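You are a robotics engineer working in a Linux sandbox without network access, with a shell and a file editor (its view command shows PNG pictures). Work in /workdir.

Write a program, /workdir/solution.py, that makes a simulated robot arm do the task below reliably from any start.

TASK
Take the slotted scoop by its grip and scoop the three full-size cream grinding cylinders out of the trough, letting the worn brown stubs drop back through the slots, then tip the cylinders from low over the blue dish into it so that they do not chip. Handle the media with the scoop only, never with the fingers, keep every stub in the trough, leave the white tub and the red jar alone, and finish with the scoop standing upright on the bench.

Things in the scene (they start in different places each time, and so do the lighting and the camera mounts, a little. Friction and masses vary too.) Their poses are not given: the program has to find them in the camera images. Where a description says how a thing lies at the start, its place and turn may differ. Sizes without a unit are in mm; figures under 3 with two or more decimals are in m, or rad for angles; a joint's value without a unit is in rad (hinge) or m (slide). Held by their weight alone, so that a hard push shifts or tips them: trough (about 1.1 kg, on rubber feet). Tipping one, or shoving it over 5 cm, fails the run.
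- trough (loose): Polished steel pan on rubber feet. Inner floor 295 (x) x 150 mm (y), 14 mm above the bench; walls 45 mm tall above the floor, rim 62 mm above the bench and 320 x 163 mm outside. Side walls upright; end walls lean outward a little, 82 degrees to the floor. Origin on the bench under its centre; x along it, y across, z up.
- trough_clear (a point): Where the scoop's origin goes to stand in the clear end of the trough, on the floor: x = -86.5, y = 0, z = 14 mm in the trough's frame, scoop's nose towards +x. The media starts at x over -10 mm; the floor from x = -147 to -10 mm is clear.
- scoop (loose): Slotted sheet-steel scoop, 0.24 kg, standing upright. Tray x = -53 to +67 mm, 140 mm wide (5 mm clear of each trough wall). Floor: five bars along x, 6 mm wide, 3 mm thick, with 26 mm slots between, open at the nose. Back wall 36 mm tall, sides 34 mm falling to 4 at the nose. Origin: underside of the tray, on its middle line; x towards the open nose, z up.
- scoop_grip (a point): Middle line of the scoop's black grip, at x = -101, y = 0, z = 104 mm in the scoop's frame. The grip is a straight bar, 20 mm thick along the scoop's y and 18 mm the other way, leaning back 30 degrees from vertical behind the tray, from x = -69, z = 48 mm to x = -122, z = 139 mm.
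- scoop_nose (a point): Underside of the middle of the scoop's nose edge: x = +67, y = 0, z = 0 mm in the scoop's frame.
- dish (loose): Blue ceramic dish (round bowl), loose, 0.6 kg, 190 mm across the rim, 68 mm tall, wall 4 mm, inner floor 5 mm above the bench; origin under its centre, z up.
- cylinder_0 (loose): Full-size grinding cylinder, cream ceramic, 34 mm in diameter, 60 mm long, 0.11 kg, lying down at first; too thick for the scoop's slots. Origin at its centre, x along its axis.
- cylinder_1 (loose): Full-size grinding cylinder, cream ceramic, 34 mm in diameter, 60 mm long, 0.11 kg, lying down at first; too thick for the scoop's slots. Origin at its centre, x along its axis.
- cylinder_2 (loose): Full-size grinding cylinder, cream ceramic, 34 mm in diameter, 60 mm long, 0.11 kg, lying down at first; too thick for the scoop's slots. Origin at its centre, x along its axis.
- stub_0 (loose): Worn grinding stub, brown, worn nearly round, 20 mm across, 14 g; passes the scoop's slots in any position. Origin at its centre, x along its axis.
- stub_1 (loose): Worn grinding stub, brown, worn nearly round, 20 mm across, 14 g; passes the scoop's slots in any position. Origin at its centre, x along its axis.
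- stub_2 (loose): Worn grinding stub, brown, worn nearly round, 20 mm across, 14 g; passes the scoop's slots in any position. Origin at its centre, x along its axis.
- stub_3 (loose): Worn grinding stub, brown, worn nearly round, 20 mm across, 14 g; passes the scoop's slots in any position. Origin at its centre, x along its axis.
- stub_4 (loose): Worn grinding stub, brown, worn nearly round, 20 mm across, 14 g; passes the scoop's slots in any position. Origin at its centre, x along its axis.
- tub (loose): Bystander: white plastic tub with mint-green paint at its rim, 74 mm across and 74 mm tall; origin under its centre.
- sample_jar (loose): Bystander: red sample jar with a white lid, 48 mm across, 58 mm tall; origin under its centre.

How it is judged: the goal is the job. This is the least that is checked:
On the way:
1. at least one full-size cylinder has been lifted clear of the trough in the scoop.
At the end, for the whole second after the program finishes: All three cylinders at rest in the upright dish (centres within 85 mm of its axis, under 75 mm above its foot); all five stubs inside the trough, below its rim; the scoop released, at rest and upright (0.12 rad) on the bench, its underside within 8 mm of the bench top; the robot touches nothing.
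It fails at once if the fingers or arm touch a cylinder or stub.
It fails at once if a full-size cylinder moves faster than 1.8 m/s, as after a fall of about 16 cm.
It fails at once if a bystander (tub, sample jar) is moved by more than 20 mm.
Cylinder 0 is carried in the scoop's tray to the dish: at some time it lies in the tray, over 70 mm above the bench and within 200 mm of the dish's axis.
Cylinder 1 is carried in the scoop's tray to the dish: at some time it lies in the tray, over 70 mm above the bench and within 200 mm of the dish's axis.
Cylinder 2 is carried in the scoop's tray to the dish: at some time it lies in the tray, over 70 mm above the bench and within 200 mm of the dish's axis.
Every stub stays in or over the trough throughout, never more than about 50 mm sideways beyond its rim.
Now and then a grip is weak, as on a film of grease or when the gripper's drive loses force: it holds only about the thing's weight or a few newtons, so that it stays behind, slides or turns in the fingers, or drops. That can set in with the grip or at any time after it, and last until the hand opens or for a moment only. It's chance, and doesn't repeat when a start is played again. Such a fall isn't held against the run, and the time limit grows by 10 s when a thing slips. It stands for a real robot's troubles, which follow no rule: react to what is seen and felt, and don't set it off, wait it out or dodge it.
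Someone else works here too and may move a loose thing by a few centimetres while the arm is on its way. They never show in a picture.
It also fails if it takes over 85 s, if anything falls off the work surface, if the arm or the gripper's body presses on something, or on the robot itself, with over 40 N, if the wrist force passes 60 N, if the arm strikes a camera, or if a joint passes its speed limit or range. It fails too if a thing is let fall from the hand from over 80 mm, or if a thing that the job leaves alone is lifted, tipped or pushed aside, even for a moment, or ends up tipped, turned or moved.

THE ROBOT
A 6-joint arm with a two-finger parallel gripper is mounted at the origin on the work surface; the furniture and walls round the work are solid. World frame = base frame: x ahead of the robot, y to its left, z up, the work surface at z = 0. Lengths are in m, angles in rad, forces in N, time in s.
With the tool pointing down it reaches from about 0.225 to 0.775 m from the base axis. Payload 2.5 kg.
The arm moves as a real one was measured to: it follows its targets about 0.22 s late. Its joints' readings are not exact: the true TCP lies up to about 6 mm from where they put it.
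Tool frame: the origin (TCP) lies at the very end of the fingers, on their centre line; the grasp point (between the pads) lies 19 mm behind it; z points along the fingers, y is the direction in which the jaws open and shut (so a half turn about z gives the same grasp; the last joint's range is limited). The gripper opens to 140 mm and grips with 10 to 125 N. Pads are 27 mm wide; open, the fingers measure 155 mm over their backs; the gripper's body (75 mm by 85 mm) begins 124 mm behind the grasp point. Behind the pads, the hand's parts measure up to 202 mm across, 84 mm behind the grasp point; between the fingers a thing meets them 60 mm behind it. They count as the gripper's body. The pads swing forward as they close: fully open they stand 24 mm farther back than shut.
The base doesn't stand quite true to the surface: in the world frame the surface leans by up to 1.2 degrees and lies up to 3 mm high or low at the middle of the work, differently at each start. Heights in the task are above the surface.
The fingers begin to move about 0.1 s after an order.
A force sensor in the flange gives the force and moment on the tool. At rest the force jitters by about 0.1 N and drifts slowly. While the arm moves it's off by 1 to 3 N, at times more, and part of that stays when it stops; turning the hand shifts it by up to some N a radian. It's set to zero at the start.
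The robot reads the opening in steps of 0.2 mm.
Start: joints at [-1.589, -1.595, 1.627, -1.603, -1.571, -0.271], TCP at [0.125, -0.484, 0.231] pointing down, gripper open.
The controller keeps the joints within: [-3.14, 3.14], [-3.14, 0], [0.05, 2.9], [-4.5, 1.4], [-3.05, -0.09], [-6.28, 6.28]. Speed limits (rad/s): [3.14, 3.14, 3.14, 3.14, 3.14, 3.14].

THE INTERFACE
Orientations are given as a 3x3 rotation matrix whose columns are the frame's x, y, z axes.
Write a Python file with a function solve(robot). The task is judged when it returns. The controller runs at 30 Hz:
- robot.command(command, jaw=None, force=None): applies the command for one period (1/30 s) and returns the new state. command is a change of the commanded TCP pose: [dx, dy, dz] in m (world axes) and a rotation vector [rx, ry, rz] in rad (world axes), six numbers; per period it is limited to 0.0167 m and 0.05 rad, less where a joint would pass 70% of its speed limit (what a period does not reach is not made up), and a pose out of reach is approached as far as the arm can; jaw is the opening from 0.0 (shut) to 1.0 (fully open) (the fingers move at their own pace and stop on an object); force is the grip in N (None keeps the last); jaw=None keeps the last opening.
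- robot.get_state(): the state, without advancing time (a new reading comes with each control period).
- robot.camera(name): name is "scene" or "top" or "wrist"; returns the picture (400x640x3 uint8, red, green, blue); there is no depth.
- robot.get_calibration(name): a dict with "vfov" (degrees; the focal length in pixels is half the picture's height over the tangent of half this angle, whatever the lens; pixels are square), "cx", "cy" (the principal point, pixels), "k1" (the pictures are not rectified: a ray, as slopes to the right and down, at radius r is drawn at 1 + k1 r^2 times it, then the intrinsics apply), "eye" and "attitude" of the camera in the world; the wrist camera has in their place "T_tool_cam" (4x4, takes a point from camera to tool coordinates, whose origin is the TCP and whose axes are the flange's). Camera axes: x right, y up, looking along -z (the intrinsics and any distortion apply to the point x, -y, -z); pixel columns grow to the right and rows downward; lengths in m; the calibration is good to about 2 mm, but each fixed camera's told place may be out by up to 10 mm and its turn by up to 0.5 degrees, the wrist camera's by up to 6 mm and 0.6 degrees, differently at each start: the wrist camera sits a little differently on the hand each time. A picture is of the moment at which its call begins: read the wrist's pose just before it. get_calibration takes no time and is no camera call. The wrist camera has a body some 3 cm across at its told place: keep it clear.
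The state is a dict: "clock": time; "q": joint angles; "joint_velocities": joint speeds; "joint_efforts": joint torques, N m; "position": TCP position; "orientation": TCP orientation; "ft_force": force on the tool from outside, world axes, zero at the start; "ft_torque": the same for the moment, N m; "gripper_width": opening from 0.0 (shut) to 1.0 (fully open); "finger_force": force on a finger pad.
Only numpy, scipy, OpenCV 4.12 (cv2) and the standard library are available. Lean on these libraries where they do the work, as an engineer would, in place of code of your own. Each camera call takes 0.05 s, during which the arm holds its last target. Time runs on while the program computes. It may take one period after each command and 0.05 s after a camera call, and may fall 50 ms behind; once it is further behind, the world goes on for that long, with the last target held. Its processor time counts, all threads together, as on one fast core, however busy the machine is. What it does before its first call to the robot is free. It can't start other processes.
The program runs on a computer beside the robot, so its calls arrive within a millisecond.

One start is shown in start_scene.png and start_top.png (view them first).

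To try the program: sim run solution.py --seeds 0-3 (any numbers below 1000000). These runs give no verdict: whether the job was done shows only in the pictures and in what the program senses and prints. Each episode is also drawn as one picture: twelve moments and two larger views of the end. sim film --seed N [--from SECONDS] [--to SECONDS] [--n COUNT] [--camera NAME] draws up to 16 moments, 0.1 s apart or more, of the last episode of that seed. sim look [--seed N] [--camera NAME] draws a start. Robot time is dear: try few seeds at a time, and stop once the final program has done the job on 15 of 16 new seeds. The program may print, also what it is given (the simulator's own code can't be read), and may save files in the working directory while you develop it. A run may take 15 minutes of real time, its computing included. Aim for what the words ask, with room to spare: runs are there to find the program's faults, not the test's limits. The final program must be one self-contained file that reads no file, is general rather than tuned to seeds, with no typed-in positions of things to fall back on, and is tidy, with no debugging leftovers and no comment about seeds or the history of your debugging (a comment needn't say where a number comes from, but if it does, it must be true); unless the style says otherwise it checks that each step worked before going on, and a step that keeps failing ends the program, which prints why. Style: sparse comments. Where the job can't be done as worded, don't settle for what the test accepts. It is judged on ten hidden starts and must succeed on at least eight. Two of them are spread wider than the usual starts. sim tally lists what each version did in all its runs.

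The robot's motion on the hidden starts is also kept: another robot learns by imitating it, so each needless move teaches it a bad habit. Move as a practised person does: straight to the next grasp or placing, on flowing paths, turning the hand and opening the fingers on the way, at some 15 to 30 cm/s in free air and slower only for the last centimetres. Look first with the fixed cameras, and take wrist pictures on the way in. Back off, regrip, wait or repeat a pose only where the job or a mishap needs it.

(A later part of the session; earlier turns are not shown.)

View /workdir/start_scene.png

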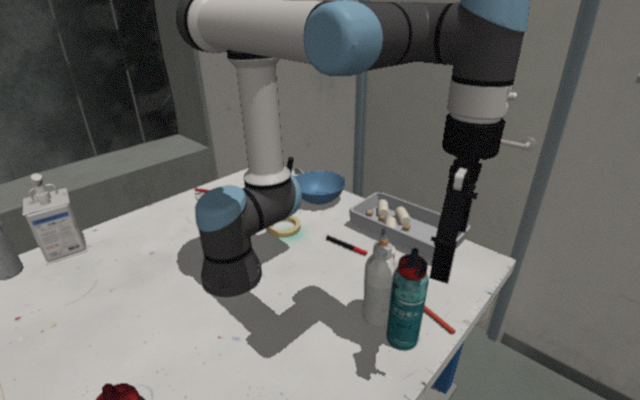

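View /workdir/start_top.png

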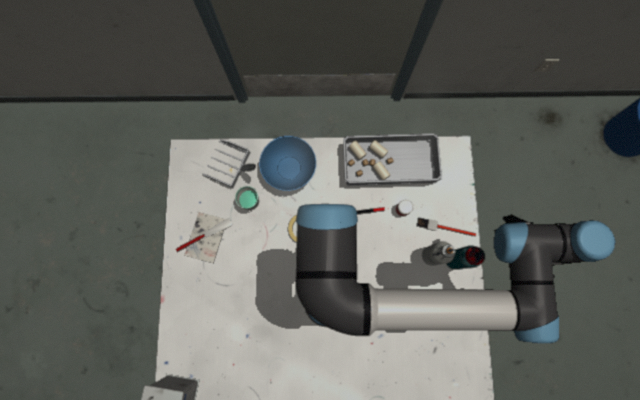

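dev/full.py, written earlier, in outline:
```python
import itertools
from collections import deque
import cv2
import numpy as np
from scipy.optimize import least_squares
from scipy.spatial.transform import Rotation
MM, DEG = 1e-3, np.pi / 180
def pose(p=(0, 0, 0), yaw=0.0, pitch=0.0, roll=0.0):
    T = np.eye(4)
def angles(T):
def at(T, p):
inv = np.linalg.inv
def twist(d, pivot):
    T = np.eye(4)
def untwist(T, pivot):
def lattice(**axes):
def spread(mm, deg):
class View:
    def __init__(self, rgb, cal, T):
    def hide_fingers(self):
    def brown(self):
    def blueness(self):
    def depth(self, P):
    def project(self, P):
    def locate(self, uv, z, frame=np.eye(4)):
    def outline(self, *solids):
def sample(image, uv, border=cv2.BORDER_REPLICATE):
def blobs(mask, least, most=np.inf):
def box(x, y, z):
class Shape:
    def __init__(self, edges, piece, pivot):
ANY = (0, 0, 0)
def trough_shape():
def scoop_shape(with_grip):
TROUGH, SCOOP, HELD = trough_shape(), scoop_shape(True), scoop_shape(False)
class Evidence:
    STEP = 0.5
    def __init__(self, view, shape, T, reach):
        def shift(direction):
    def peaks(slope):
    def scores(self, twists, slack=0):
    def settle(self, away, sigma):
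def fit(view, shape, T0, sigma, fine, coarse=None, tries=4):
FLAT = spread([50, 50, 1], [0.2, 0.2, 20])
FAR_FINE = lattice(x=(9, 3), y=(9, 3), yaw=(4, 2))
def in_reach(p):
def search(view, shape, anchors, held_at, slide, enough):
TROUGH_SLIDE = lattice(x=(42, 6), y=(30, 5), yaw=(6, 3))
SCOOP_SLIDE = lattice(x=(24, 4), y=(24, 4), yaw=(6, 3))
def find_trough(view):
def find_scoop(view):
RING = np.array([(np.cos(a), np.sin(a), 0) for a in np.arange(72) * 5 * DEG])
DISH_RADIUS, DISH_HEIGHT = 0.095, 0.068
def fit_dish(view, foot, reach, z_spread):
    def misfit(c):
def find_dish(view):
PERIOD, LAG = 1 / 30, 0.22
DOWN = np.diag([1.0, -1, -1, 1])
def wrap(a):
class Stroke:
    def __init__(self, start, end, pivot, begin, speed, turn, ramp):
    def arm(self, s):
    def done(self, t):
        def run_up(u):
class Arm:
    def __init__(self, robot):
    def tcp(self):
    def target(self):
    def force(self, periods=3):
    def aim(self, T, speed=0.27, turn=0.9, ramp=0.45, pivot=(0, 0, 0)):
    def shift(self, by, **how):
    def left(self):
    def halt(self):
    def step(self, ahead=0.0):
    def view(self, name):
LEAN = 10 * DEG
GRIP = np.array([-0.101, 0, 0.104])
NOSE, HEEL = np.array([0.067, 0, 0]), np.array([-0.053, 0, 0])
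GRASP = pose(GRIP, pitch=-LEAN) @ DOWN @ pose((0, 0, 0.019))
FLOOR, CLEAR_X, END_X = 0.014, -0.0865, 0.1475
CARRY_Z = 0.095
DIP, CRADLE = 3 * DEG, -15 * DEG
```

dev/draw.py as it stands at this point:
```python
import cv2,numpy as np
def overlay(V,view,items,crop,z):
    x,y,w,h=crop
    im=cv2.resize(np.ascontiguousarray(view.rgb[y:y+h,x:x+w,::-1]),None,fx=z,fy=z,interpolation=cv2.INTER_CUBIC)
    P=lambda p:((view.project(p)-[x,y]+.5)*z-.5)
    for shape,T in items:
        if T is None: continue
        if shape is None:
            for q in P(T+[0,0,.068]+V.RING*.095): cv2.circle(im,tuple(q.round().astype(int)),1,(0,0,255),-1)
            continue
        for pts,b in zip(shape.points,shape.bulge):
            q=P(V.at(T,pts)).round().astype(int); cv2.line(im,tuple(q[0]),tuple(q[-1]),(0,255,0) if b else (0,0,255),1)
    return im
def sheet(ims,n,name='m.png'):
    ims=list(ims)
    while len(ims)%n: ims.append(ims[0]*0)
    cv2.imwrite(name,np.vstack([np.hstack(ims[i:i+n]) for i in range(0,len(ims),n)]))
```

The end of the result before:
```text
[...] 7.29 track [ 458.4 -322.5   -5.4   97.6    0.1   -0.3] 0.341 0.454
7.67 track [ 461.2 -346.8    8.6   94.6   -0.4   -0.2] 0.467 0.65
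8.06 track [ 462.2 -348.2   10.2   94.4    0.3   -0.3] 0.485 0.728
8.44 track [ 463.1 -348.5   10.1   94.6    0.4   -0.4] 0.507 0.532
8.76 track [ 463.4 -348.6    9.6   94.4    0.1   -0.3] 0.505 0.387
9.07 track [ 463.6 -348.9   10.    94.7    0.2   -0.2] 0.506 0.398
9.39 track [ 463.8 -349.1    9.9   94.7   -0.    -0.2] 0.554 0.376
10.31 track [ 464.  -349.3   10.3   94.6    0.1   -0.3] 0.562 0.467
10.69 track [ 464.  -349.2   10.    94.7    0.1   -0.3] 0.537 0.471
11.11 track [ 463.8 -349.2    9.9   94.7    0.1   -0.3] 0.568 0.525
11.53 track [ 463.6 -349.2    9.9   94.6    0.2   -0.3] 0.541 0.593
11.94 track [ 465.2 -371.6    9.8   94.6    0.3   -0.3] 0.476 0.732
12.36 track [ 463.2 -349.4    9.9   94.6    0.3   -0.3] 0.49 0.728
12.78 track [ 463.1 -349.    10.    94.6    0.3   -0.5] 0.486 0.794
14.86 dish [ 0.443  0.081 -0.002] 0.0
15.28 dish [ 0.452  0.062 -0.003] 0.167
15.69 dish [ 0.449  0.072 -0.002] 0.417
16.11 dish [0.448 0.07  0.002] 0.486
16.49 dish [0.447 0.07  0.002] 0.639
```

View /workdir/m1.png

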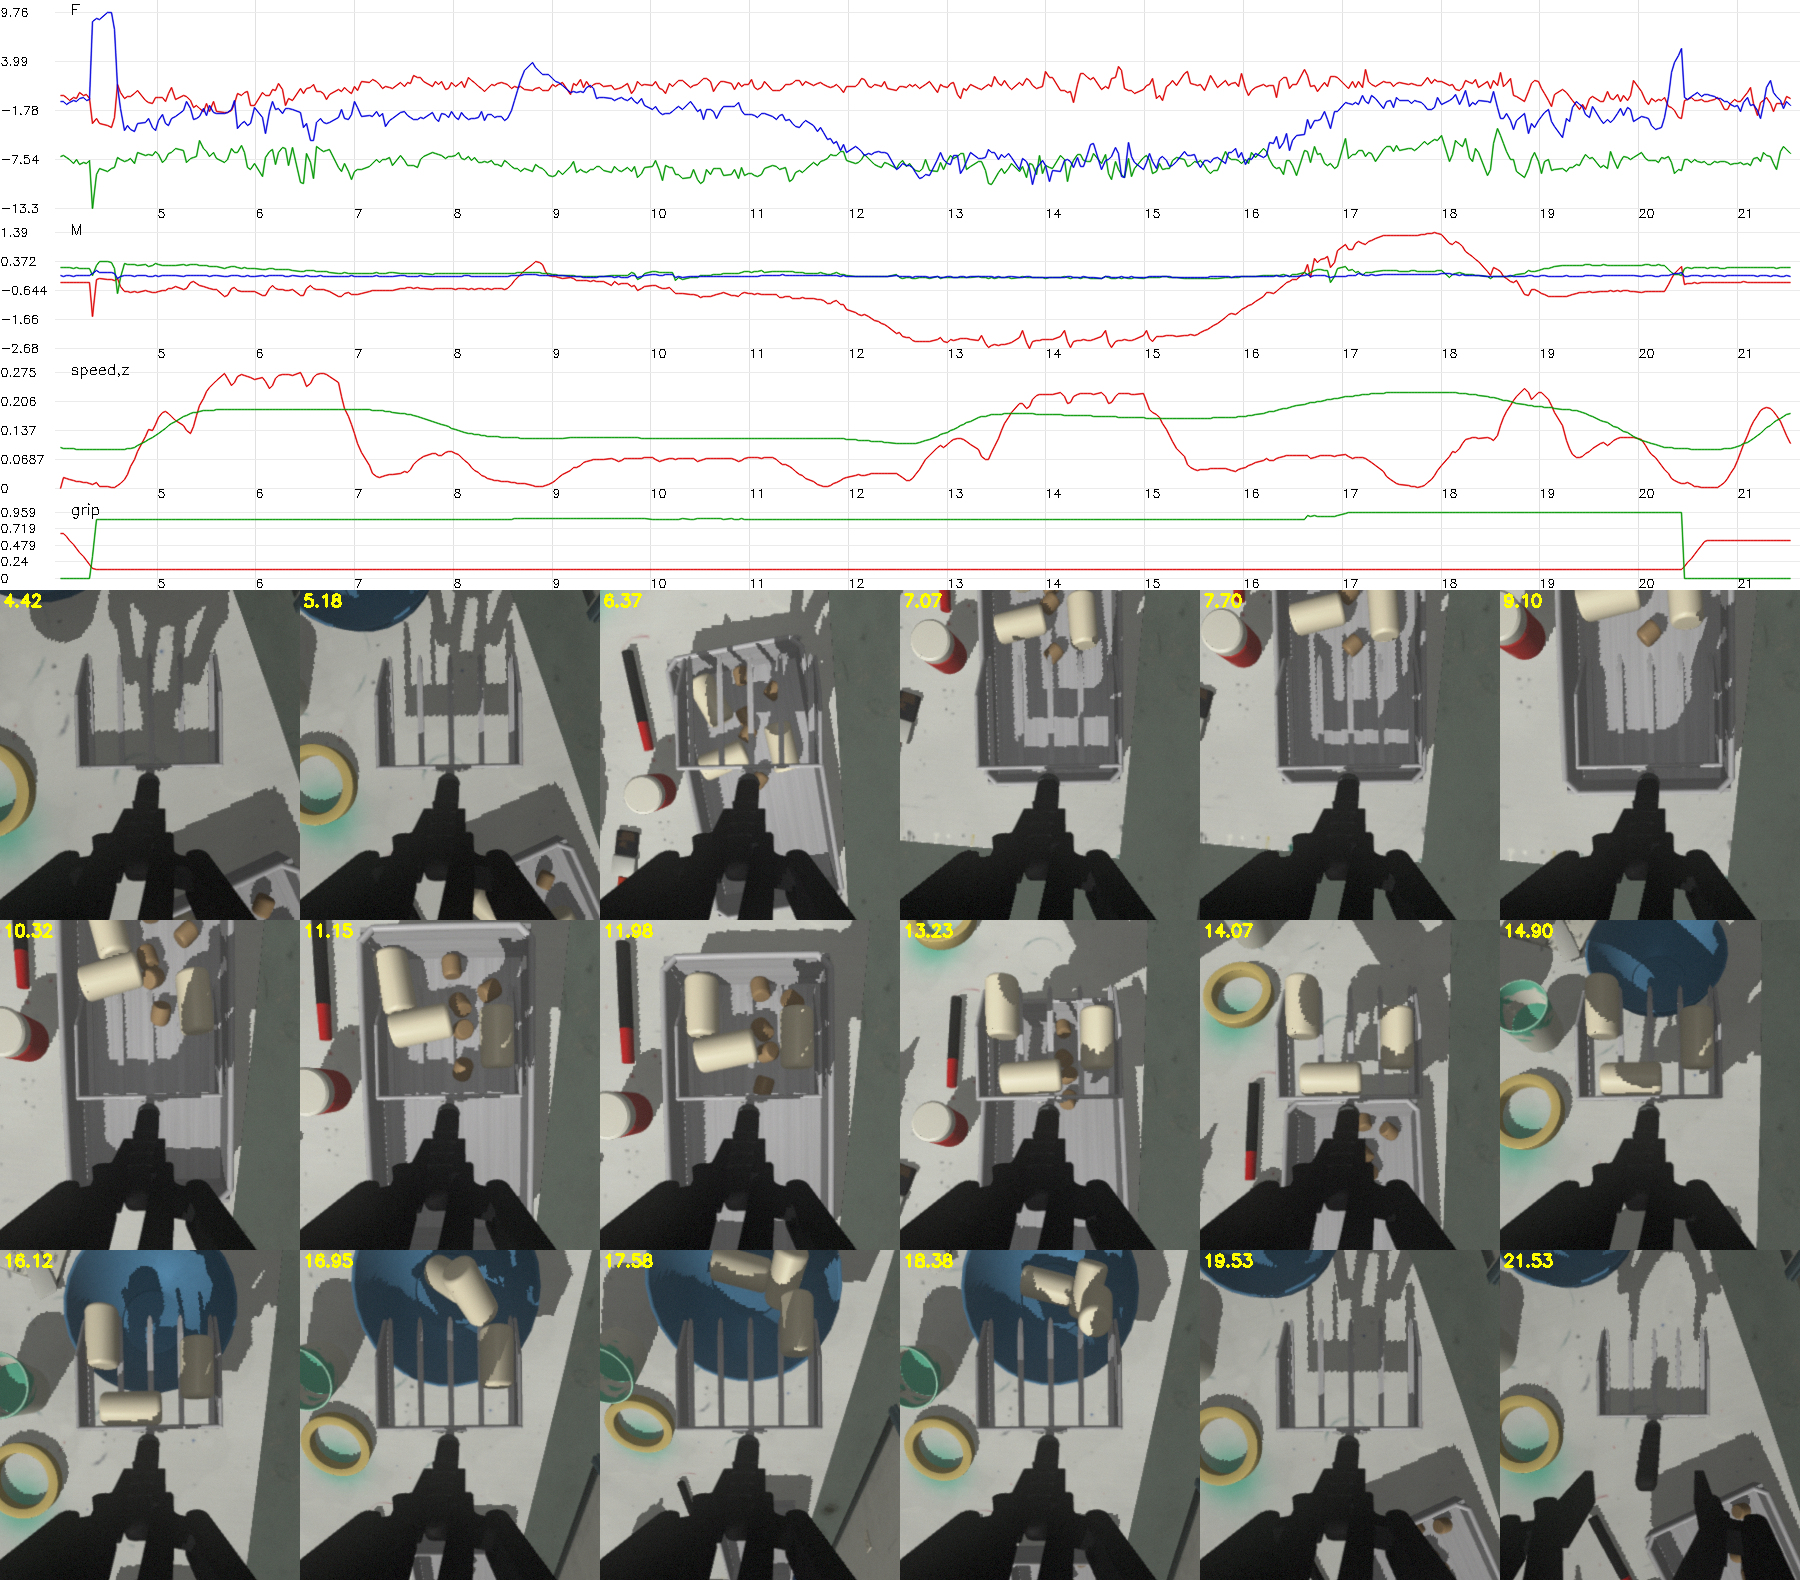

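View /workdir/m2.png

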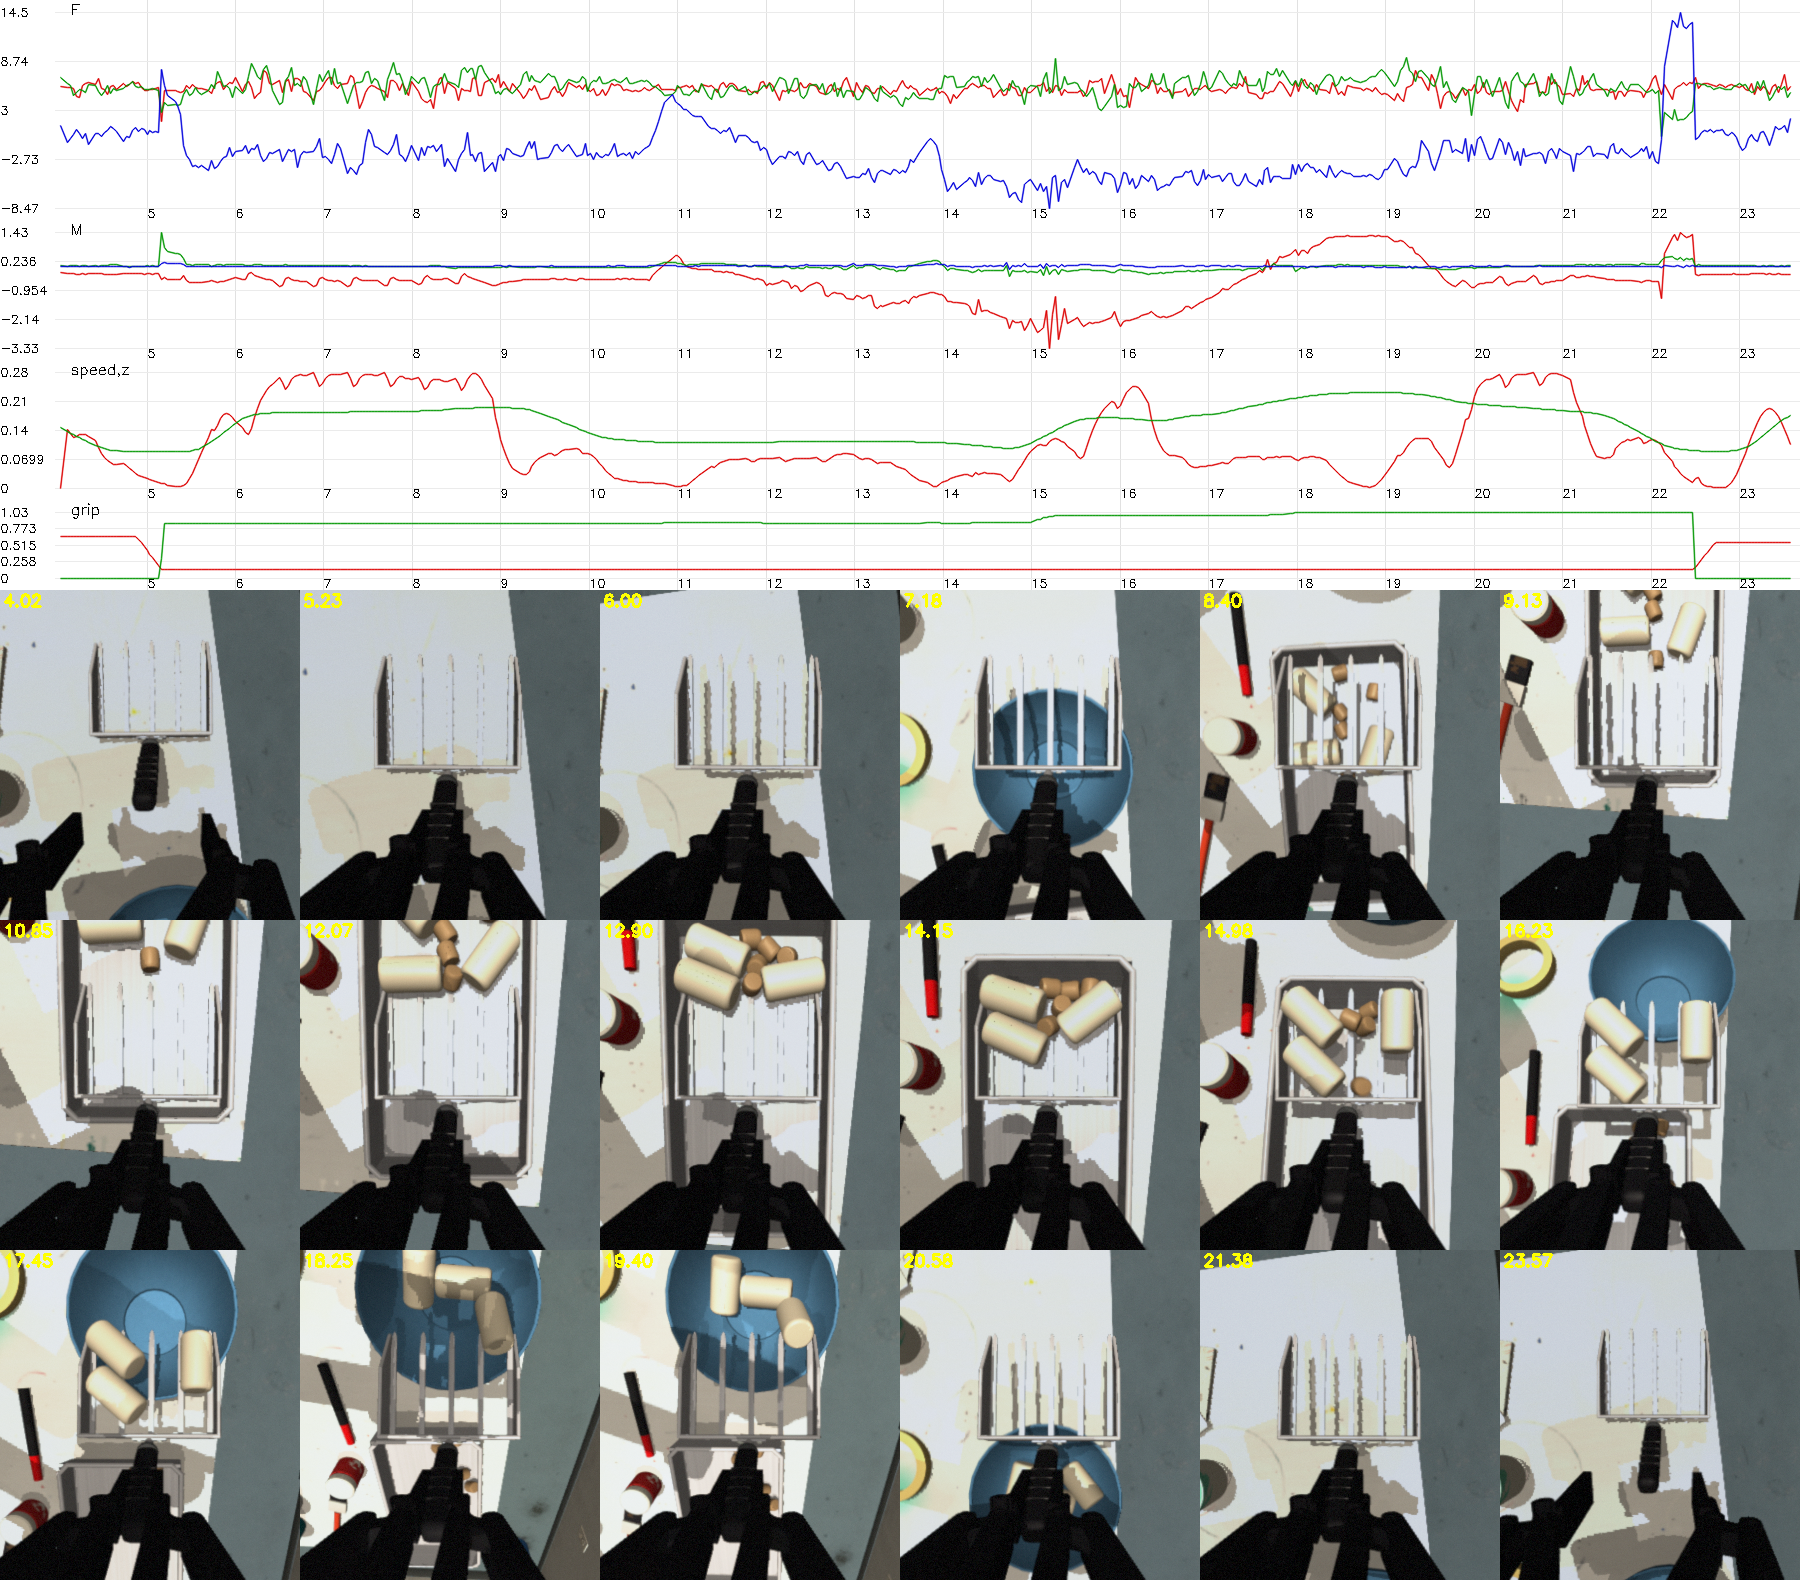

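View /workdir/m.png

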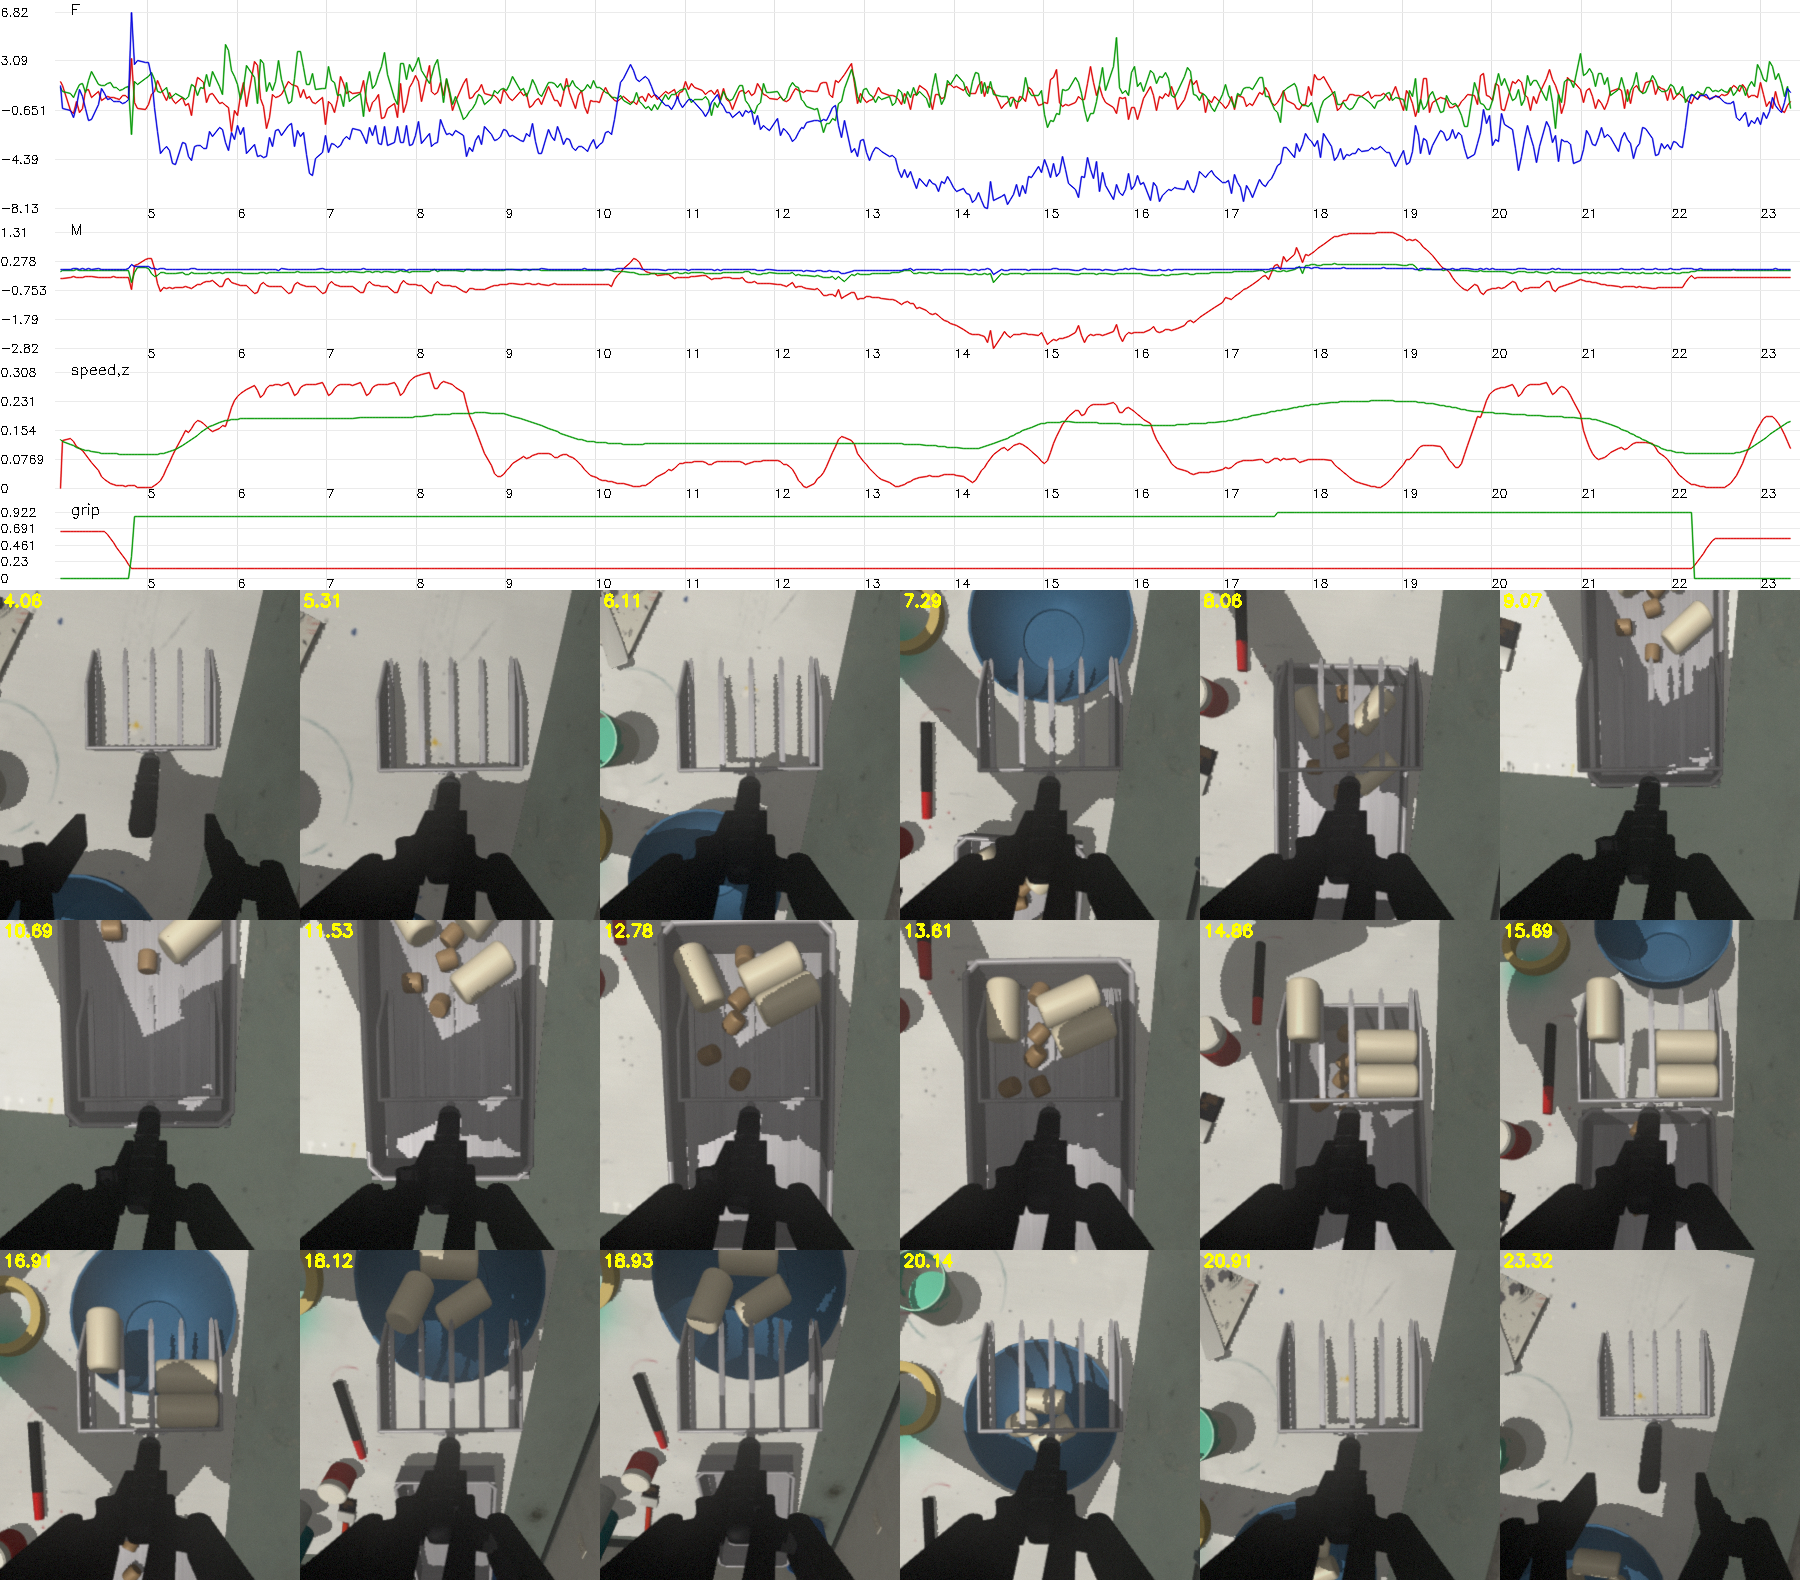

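```bash
cd /workdir; for s in s8 s14 s20; do echo $s; grep -E "held" data/r_${s}_a.txt | cut -c1-80 | awk 'NR%2==0 || ($1>13.5&&$1<17)'; done; python3 -c "
import pickle,cv2,numpy as np
rows=[]
for s in ('s20','s23','s8','s14'):
    cal,log,tr=pickle.load(open(f'data/r_{s}_a.pkl','rb'))
    rows.append(np.hstack([cv2.resize(l[2][:,:,::-1],None,fx=.5,fy=.5,interpolation=cv2.INTER_AREA) for l in log[2:8]]))
cv2.imwrite('m.png',np.vstack(rows))"
```

View /workdir/m.png

```text
s8
5.62 held [-1.45  -0.068 -4.719 -0.065  0.452 -0.321] 0.38 0.939
6.42 held [-6.664  1.106  0.523 -0.12  -0.291 -0.346] 0.389 1.0
7.18 held [-1.541  1.132  1.332 -0.041  0.528 -0.414] 0.529 0.939
7.98 held [-1.774  1.264  1.167 -0.086  0.205 -0.411] 0.404 0.939
8.82 held [-3.615  1.053  0.822 -0.114  0.273 -0.329] 0.318 0.939
9.45 held [-1.974  0.999  0.235 -0.143  0.273 -0.326] 0.29 0.939
10.85 held [-0.934 -0.217 -1.743 -0.012  0.507 -0.078] 0.382 0.939
11.68 held [-1.462 -0.142 -1.376 -0.042  0.647 -0.019] 0.33 0.939
12.48 held [-1.484  0.169 -2.755  0.074  0.583 -0.379] 0.339 0.939
13.32 held [-2.534  1.025  0.558 -0.102 -0.05  -0.266] 0.291 0.939
13.73 held [-2.041  1.095  1.181 -0.131  0.005 -0.236] 0.297 0.939
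14.15 held [-2.642  1.028  0.616 -0.112  0.097 -0.333] 0.351 0.939
14.57 held [-3.379  0.933 -0.418 -0.13   0.396 -0.297] 0.375 0.939
14.98 held [-3.903  0.852 -1.719 -0.116 -0.34  -0.204] 0.423 0.939
15.40 held [-9.1    0.626 -7.614 -0.12   1.099 -0.248] 0.367 1.0
15.82 held [-9.023  0.526 -7.353 -0.105  1.109 -0.118] 0.357 1.0
16.23 held [-7.685 -0.07  -7.783 -0.132  1.15   0.243] 0.246 0.939
16.62 held [-9.039  0.363 -6.63  -0.067  0.981  0.024] 0.338 1.0
17.45 held [-8.894  0.855 -6.28  -0.083  0.876 -0.253] 0.303 1.0
18.25 held [-8.794  0.623 -7.064 -0.094  0.951 -0.23 ] 0.359 0.939
19.02 held [-7.698  1.132 -6.854 -0.052  1.057 -0.535] 0.355 0.939
19.78 held [-9.65   0.453 -7.738 -0.11   1.191 -0.102] 0.379 0.939
20.58 held [-7.948  0.427 -8.101 -0.068  0.779  0.088] 0.227 1.0
21.38 held [-11.06   -4.993   2.284  -0.17    0.149  -0.057] 0.211 1.0
22.15 held [-5.904  0.588 -8.61  -0.128  1.192  0.102] 0.219 0.939
s14
5.31 held [-3.277 -1.226  0.725 -0.101  0.73   0.48 ] 0.462 0.939
6.11 held [-3.307 -1.348  0.988 -0.108  0.778  0.568] 0.391 0.939
6.88 held [-3.635 -1.356  0.203 -0.087  0.312  0.484] 0.503 0.939
7.67 held [-7.829 -1.926  0.222 -0.108 -0.151  0.668] 0.348 1.0
8.44 held [-3.725 -1.516  0.287  0.003  0.623  0.426] 0.353 0.939
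9.07 held [-3.737 -1.907  0.279 -0.069  0.266  0.623] 0.306 0.939
10.31 held [-3.016 -1.496  0.451 -0.087  0.212  0.441] 0.269 0.939
11.11 held [-3.168 -1.568  0.229 -0.092  0.361  0.464] 0.273 0.939
11.94 held [-3.549 -1.581  0.095 -0.141  0.528  0.485] 0.257 0.939
12.78 held [-3.957 -1.32  -0.479 -0.101  0.176  0.222] 0.285 0.939
13.61 held [-4.044 -1.839 -0.975 -0.041  0.201  0.731] 0.294 0.939
14.03 held [-4.041 -1.892 -0.911 -0.05   0.3    0.759] 0.439 0.939
14.44 held [-4.194 -1.828 -0.909  0.002  0.466  0.659] 0.487 0.939
14.86 held [-4.335 -1.55  -1.022 -0.02   0.185  0.582] 0.491 0.939
15.28 held [-4.062 -1.503 -0.598 -0.018  0.447  0.567] 0.486 0.939
15.69 held [-4.288 -1.557 -0.709 -0.004  0.139  0.588] 0.404 0.939
16.11 held [-4.192 -1.523 -0.445 -0.017  0.271  0.627] 0.396 0.939
16.49 held [-4.169 -1.654 -0.565 -0.063  0.231  0.715] 0.409 0.939
16.91 held [-4.501 -1.368 -0.652  0.041  0.251  0.444] 0.412 0.939
17.71 held [-8.256 -1.811 -0.843 -0.039  0.36   0.513] 0.465 1.0
18.54 held [-5.655 -1.419 -0.814 -0.116  0.358  0.497] 0.51 0.939
19.34 held [-8.013 -1.603 -0.682 -0.056  0.398  0.418] 0.49 1.0
20.14 held [-4.455 -1.145 -0.662 -0.074  0.75   0.321] 0.505 0.939
20.91 held [-4.38  -0.983 -0.651 -0.081  0.534  0.272] 0.415 0.939
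21.71 held [-4.209 -0.826 -0.535 -0.024  1.006  0.172] 0.391 0.939
s20
4.80 held [ 2.895 -0.551  0.715 -0.114 -0.038  0.487] 0.349 0.939
5.60 held [-0.947 -0.19   0.843 -0.065 -0.04   0.179] 0.405 0.939
6.37 held [ 0.307 -0.791  1.042 -0.164  0.226  0.833] 0.403 0.939
7.07 held [-2.011 -0.84   0.756 -0.122  0.079  0.779] 0.373 0.939
7.70 held [-2.071 -0.88   0.834 -0.138 -0.029  0.871] 0.399 0.939
9.10 held [-1.016 -0.633  2.032 -0.177  0.34   0.632] 0.384 0.939
9.93 held [-1.462 -0.493  1.661 -0.119  0.401  0.514] 0.37 0.939
10.73 held [-1.746 -0.48   1.305 -0.087  0.291  0.594] 0.353 0.939
11.57 held [-2.123 -0.691  0.98  -0.11   0.169  0.8  ] 0.327 0.939
12.40 held [-1.944 -1.003  1.203 -0.03   0.485  0.872] 0.39 0.939
13.23 held [-2.047 -1.124  0.463 -0.016  0.406  1.045] 0.344 0.939
13.65 held [-1.882 -1.449  0.045 -0.006  0.375  1.159] 0.349 0.939
14.07 held [-1.651 -0.88   0.329  0.017  0.89   0.807] 0.343 0.939
14.48 held [-2.054 -1.27   0.408 -0.024  0.322  1.036] 0.362 0.939
14.90 held [-2.08  -1.12   0.77  -0.032  0.357  0.874] 0.343 0.939
15.32 held [-2.27  -1.258  0.797 -0.014  0.146  0.883] 0.388 0.939
15.73 held [-2.257 -1.328  1.117 -0.026  0.147  0.948] 0.417 0.939
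16.12 held [-2.421 -0.982  1.002 -0.009  0.159  0.75 ] 0.382 0.939
16.53 held [-0.378 -1.07   0.584 -0.079  0.126  0.88 ] 0.387 0.939
16.95 held [-3.388 -0.708 -0.299 -0.082  0.551  0.68 ] 0.391 0.939
17.33 held [-1.292 -0.537 -1.291 -0.012  0.486  0.383] 0.429 0.939
18.00 held [-1.394 -0.519 -1.361 -0.009  0.334  0.391] 0.423 0.939
18.77 held [-3.67  -0.407  0.198  0.005  0.284  0.315] 0.452 0.939
19.53 held [-1.369 -0.356 -0.716 -0.019  0.588  0.239] 0.421 0.939
```

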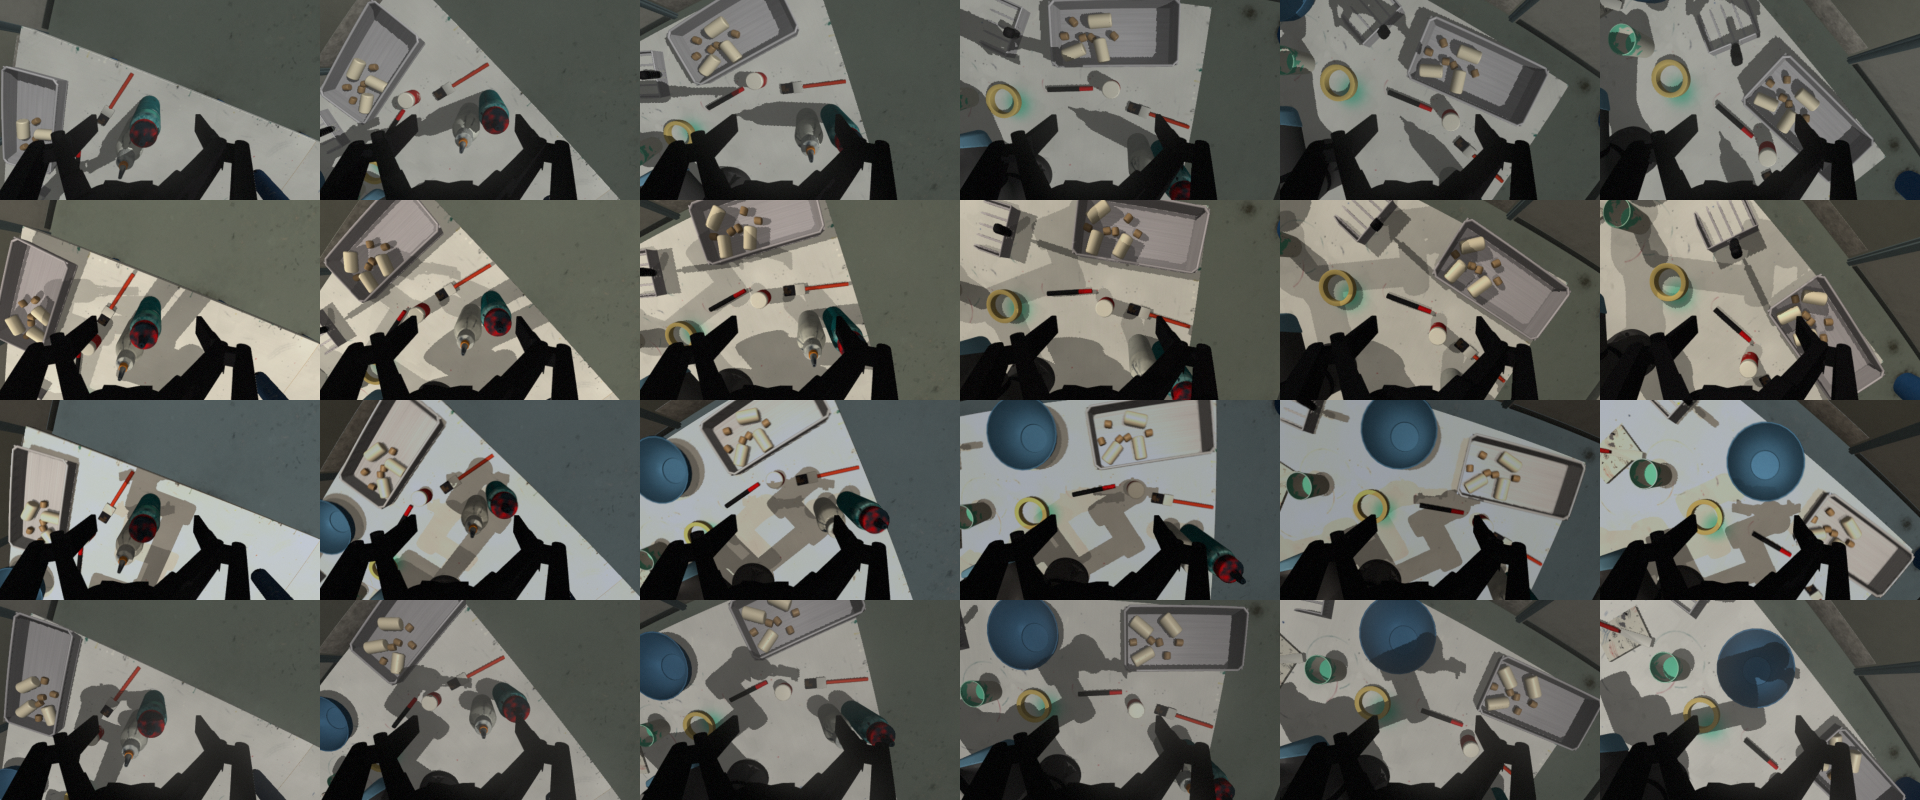

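```bash
cd /workdir; cat > dev/ev.py <<'E'
import sys,pickle,glob,time; sys.path[:0]=['dev','.']
import full as V; from full import *; from draw import *
np.set_printoptions(precision=1,suppress=True,linewidth=200)
def load(s):
    cal,log,tr=pickle.load(open(sorted(glob.glob(f'data/r_{s}*.pkl'))[-1],'rb')); return cal,log,tr
def mkview(cal,l):
    n,s,im=l;T=np.eye(4)
    if n=='wrist':
        T[:3,:3]=s['orientation'];T[:3,3]=s['position'];v=View(im,cal[n],T@cal[n]['T_tool_cam']);v.hand=T;v.hide_fingers()
    else:
        T[:3,:3]=cal[n]['attitude'];T[:3,3]=cal[n]['eye'];v=View(im,cal[n],T)
    v.t=s['clock'];v.state=s;return v
f=lambda T:f'{T[:3,3]*1e3} {angles(T)/DEG}'
E
cat > dev/t4.py <<'E'
from ev import *
WIDE=lattice(x=(24,6),y=(24,6),z=(20,5),yaw=(4,2))
for s in ('s2_','s20','s23','s8','s14'):
    cal,log,tr=load(s);T0=find_trough(mkview(cal,log[0]))[0];print(s,f(T0))
    for l in log[1:9]:
        v=mkview(cal,l);t=time.time();T,sc,seen=fit(v,TROUGH,T0,NEAR,FINE,WIDE);dt=time.time()-t
        out=[]
        for c in (8,10,12,14,16):
            e=[((157*a,(78.5-c)*b,59),((157-c)*a,78.5*b,59),(a,b,0),cr,bu,ANY) for a in(-1,1) for b in(-1,1) for cr,bu in((.5,-3),(.8,3))]
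            out.append(Evidence(v,Shape(e,.04,(0,0,0)),T,5).scores(np.zeros((1,6),np.float32))[0])
        if seen>.5: print(' %.2f'%v.t,f(T),'%.2f %.2f %.0fms'%(sc,seen,dt*1e3),np.array(out)*100)
E
export OMP_NUM_THREADS=1 OPENBLAS_NUM_THREADS=1; PYTHONPATH=dev python3 dev/t4.py
```

```text
Traceback (most recent call last):
  File "/workdir/dev/t4.py", line 1, in <module>
    from ev import *
  File "/workdir/dev/ev.py", line 2, in <module>
    import full as V; from full import *; from draw import *
    ^^^^^^^^^^^^^^^^
  File "/workdir/dev/full.py", line 4, in <module>
    import cv2
ModuleNotFoundError: No module named 'cv2'
```

```bash
cd /workdir; export OMP_NUM_THREADS=1 OPENBLAS_NUM_THREADS=1; python3 dev/t4.py
```

```text
s2_ [ 459.6 -205.    -0. ] [83.9 -0.  -0. ]
 2.69 [ 453.6 -207.8   -0. ] [84.3 -0.2 -0.8] 0.66 0.98 62ms [12.8 33.5 40.2 22.3  6.3]
 3.04 [ 454.3 -207.6   -0.3] [84.3 -0.2 -0.8] 0.68 0.91 57ms [10.4 31.3 40.4 29.2 10.5]
 3.39 [ 455.  -207.5   -0.6] [84.3 -0.3 -0.6] 0.68 0.71 55ms [ 8.1 24.7 34.7 33.3  9.7]
 3.77 [ 455.  -207.    -1.7] [84.2 -0.3 -0.5] 0.69 0.54 49ms [12.6 25.4 34.6 20.7 10.8]
s20 [ 449.2 -261.     0.1] [96.  0. -0.]
 0.55 [ 452.7 -247.1   15. ] [95.8  0.2 -0.8] 0.49 0.66 59ms [18.3 25.5 34.4 23.5 13.8]
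 0.97 [ 451.5 -247.5   15.8] [95.8  0.3 -0.6] 0.54 0.70 50ms [11.8 21.3 49.4 31.4 21.8]
 1.38 [ 450.6 -247.3   14. ] [95.9  0.  -0.5] 0.59 0.83 58ms [15.6 11.6 40.9 33.1 17.1]
 1.77 [ 450.2 -247.5   11.7] [95.7 -0.1 -0.4] 0.56 0.67 53ms [17.8 28.5 29.2 31.5  8. ]
 2.18 [ 448.8 -248.4   12.3] [95.6  0.2 -0.4] 0.44 0.71 43ms [10.2 30.5 44.3 28.4  4.9]
 2.57 [ 448.7 -248.7   11.8] [95.6  0.4 -0.6] 0.47 1.00 86ms [12.7 35.2 41.4 22.2  4.4]
 2.88 [ 448.9 -253.    11.1] [95.5  0.1 -0.6] 0.46 0.85 63ms [31.5 17.1 15.5 23.4 29.6]
 3.20 [ 451.5 -249.7   -3.1] [95.7 -0.  -0.6] 0.45 0.67 58ms [21.9 21.7 20.2 24.  24.8]
s23 [ 461.4 -326.9   -0. ] [83.9 -0.  -0. ]
 0.44 [ 466.9 -321.9   14.1] [84.9  0.  -0.4] 0.54 0.51 57ms [11.5 19.5 24.8 17.  13.6]
 0.86 [ 464.4 -319.6   16.7] [84.9 -0.4 -0.2] 0.54 0.66 47ms [19.8 25.8 16.3 12.8 26.6]
 1.27 [ 464.4 -317.4   13.8] [84.6  0.1 -0.4] 0.55 0.72 47ms [32.9 32.  36.4 19.3 14.4]
 1.66 [ 469.2 -306.2  -14.5] [84.3 -0.1  0.3] 0.42 0.57 39ms [21.6 18.6  7.   9.2 16.9]
 2.04 [ 467.6 -320.4    4.5] [84.2  0.5  0.1] 0.44 0.70 41ms [24.2 24.8 14.  11.3 16.4]
 2.42 [ 466.6 -324.2    4.4] [84.3  0.7 -0.2] 0.48 0.88 41ms [34.1 22.9  9.  13.3 24.2]
 2.77 [ 462.7 -317.4   15.7] [84.5 -0.  -0.7] 0.47 0.76 42ms [29.1  9.9 20.6 33.9 24.1]
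s8 [ 439.3 -308.9    0. ] [90.6  0.  -0. ]
 0.63 [ 447.7 -304.2    4.3] [93.8 -0.1  0.5] 0.62 0.58 43ms [15.2 21.8 45.7 30.6 15.6]
 1.05 [ 448.3 -301.5    3.2] [93.7  0.1  0.4] 0.63 0.65 41ms [21.7 43.  44.9 25.2 11.7]
 1.47 [ 445.9 -301.7    4.1] [93.8 -0.1  0.4] 0.61 0.78 42ms [16.9 21.3 40.5 40.4 14.1]
 1.85 [ 444.3 -301.7    5.1] [93.8  0.1  0.3] 0.54 0.56 42ms [23.8 18.8 29.5 45.6 17.5]
 2.23 [ 442.7 -301.4    6.9] [93.8  0.1 -0.3] 0.56 0.70 43ms [12.1 18.  22.7 36.9 25.3]
 2.62 [ 443.1 -303.5    3.2] [93.7  0.2 -0.7] 0.55 0.95 43ms [29.2 32.7 41.7 27.5  6. ]
 3.00 [ 441.4 -301.5    4.6] [93.8  0.2 -0.4] 0.50 0.68 43ms [20.4 32.5 43.8 40.  14.8]
s14 [ 460.  -339.7    0. ] [95.5  0.  -0. ]
 0.39 [ 462.  -348.3   12.2] [95.1  0.2 -0.7] 0.62 0.58 41ms [12.2 20.5 34.7 33.  27.4]
 0.78 [ 461.3 -348.2   12.5] [94.9  0.4 -0.7] 0.59 0.83 41ms [12.2 25.3 57.8 34.3 10.4]
 1.19 [ 461.7 -346.6    9.2] [94.7  0.2 -0.6] 0.53 0.58 42ms [17.8 21.9 35.1 30.9 11.3]
 1.96 [ 458.1 -347.9    9.4] [94.8 -0.1 -0.7] 0.58 0.83 42ms [15.1 33.4 45.1 23.6  7.1]
 2.34 [ 457.4 -347.8    7.5] [94.7 -0.1 -0.5] 0.58 0.95 47ms [ 9.1 28.9 45.5 33.   8.7]
 2.73 [ 457.2 -348.4    4.7] [94.8 -0.1 -0.6] 0.47 0.67 43ms [25.8 30.  21.7 15.5 13.3]
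```

```bash
cd /workdir; cat > dev/t5.py <<'E'
from ev import *
def shape(p):
    yc,xc,zr,bi,bo,xf,yf=p
    edges=[]
    for s in (-1, 1):
        for out, rim, foot in (((0, s, 0), [(-138, yc * s, zr), (138, yc * s, zr)], [(-140, yf * s, 14), (140, yf * s, 14)]),
                               ((s, 0, 0), [(xc * s, -62, zr), (xc * s, 62, zr)], [(xf * s, -68, 14), (xf * s, 68, 14)])):
            inward = np.negative(out)
            edges += [(*rim, out, 0.5, -bi, ANY), (*rim, out, 0.8, bo, ANY), (*foot, inward, 0.4, 0, inward)]
    return Shape(edges,.04,(0,0,40))
frames=[]
for s,z in (('s2_',0),('s20',13),('s23',15),('s8',5),('s14',10)):
    cal,log,tr=load(s);T0=find_trough(mkview(cal,log[0]))[0];T0[2,3]=z*MM
    for l in log[1:(60 if s=='s23' else 9)]:
        v=mkview(cal,l);T,sc,seen=fit(v,TROUGH,T0,spread([50,50,3],[1,1,20]),lattice(x=(6,2),y=(6,1.5),z=(2,2),yaw=(2,1)),lattice(x=(18,6),y=(18,6),yaw=(4,2)))
        if seen>.55 and sc>.48: frames.append([s,v,T])
p=np.array([78.5,157,59,3,3,147.5,75.]);print(len(frames))
def pos(v,sh,T,n): return (v.project(at(T,sh.middle))*n).sum(1)+sh.bulge*MM*v.focal/v.depth(at(T,sh.middle))
for it in range(5):
    sh=shape(p);H=np.diag([1,1,1,1,1,100,1e4])*1.;g=H@(np.array([78.5,157,59,3,3,147.5,75.])-p)
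    for fr in frames:
        s,v,T=fr
        for _ in range(2):
            e=Evidence(v,sh,T,5);T=T@twist(e.settle(np.r_[0,0,0,angles(T)[2],angles(T)[1],0],spread([50,50,20],[3,3,20])),sh.pivot)
        fr[2]=T;e=Evidence(v,sh,T,5)
        w=e.strength*np.exp(-.5*(e.offsets/1.2)**2);r=w@e.offsets/(w.sum(1)+1e-9);W=w.max(1)
        uv=v.project(at(T,sh.points));a=uv[:,-1]-uv[:,0];n=a[:,::-1]*[1,-1];n/=np.linalg.norm(n,axis=1)[:,None]
        n*=np.sign(((v.project(at(T,sh.middle+1e-3*sh.bright))-v.project(at(T,sh.middle)))*n).sum(1))[:,None]
        B=np.array([(pos(v,shape(p+.1*k),T,n)-pos(v,sh,T,n))/.1 for k in np.eye(7)]).T
        A=e.J;M=np.diag(W)-(W[:,None]*A)@np.linalg.solve(A.T@(W[:,None]*A)+1e-3*np.eye(6),A.T*W)
        H+=B.T@M@B;g+=B.T@M@r
    p=p+np.linalg.solve(H,g);print(np.round(p,2).tolist())
for s,v,T in frames: print(s,'%.2f'%v.t,f(T))
E
export OMP_NUM_THREADS=1 OPENBLAS_NUM_THREADS=1; python3 dev/t5.py
```

```text
43
[78.26, 157.01, 59.29, 3.04, 2.76, 147.45, 75.0]
[78.14, 157.04, 59.41, 3.02, 2.68, 147.46, 75.0]
[78.09, 157.07, 59.47, 3.01, 2.66, 147.46, 75.0]
[78.07, 157.11, 59.5, 3.0, 2.65, 147.46, 75.0]
[78.05, 157.13, 59.53, 2.99, 2.65, 147.46, 75.0]
s2_ 2.69 [ 453.8 -208.     0.6] [84.4 -0.5 -1.4]
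s2_ 3.04 [ 454.4 -207.6    0.5] [84.4 -0.7 -1.2]
s2_ 3.39 [ 455.2 -207.1    0.3] [84.4 -0.9 -1.1]
s20 0.55 [ 451.3 -248.4   16.3] [95.6  0.5 -1.2]
s20 0.97 [ 449.8 -249.1   17.6] [95.4  0.7 -0.8]
s20 1.38 [ 450. -248.   15.] [95.6  0.4 -0.8]
s20 1.77 [ 450.1 -247.7   12.2] [95.6  0.1 -0.9]
s23 0.86 [ 463.2 -317.3   18.1] [84.2  0.6 -0.3]
s23 1.27 [ 461.8 -318.1   17.7] [84.2  0.8 -0.2]
s23 2.77 [ 462.2 -322.4   16.7] [84.5 -0.3 -1.1]
s23 6.36 [ 466.2 -318.7   18.2] [84.3  0.8 -1.1]
s23 6.74 [ 467.4 -319.4   18.6] [84.2  1.3 -1.1]
s23 7.12 [ 467.  -336.9   18.6] [84.2  1.3 -1.2]
s23 7.51 [ 467.8 -332.7   18.5] [84.2  0.9 -1. ]
s23 7.83 [ 468.1 -331.3   18.5] [84.2  0.9 -1. ]
s23 8.14 [ 469.  -319.9   18. ] [84.2  1.  -1. ]
s23 9.62 [ 468.7 -319.7   17.6] [84.2  0.9 -1. ]
s23 10.04 [ 467.  -335.1   17.6] [84.2  1.  -1. ]
s23 10.46 [ 466.7 -337.6   17.7] [84.2  1.  -1. ]
s23 10.88 [ 465.9 -342.3   17.9] [84.2  1.  -1. ]
s23 11.29 [ 466.1 -336.6   17.9] [84.2  1.1 -1.1]
s23 11.71 [ 464.9 -345.7   18.1] [84.2  1.1 -1.1]
s23 12.12 [ 466.3 -330.7   18.1] [84.2  1.1 -1.2]
s23 12.54 [ 467.2 -319.2   17.8] [84.2  0.9 -1.1]
s23 12.96 [ 467.  -319.1   17.8] [84.2  1.1 -1.1]
s23 13.38 [ 466.8 -319.    17.6] [84.2  1.1 -1. ]
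s23 13.79 [ 466.8 -319.5   17.6] [84.2  1.2 -1. ]
s23 14.21 [ 466.3 -325.3   17.2] [84.1  1.1 -1.1]
s23 14.62 [ 466.4 -326.2   18. ] [84.2  1.2 -1.1]
s23 15.04 [ 467.1 -319.7   17.9] [84.1  1.4 -1.1]
s23 15.46 [ 466.1 -320.6   18.4] [84.1  1.7 -0.9]
s8 0.63 [ 446.  -305.3    6. ] [93.5  0.2  0.4]
s8 1.05 [ 446.  -302.9    5.8] [93.3  0.6  0.4]
s8 1.47 [ 445.  -302.3    5.5] [93.6  0.3  0.2]
s8 1.85 [ 443.8 -302.     5.7] [93.7  0.   0.1]
s8 2.23 [ 442.6 -301.3    7. ] [93.8 -0.  -0.8]
s8 2.62 [ 443.2 -303.     3.5] [93.7  0.2 -1.2]
s8 3.00 [ 441.5 -301.1    4.7] [93.7  0.3 -0.7]
s14 0.39 [ 461. -349.   13.] [94.8  0.5 -1.1]
s14 0.78 [ 460.2 -348.8   13.7] [94.5  0.9 -1.1]
s14 1.19 [ 460.3 -348.    11.8] [94.5  0.6 -1.1]
s14 1.96 [ 457.8 -347.3   10.7] [94.9 -0.5 -1.1]
s14 2.34 [ 457.3 -346.5    9.1] [94.7 -0.4 -0.7]
```

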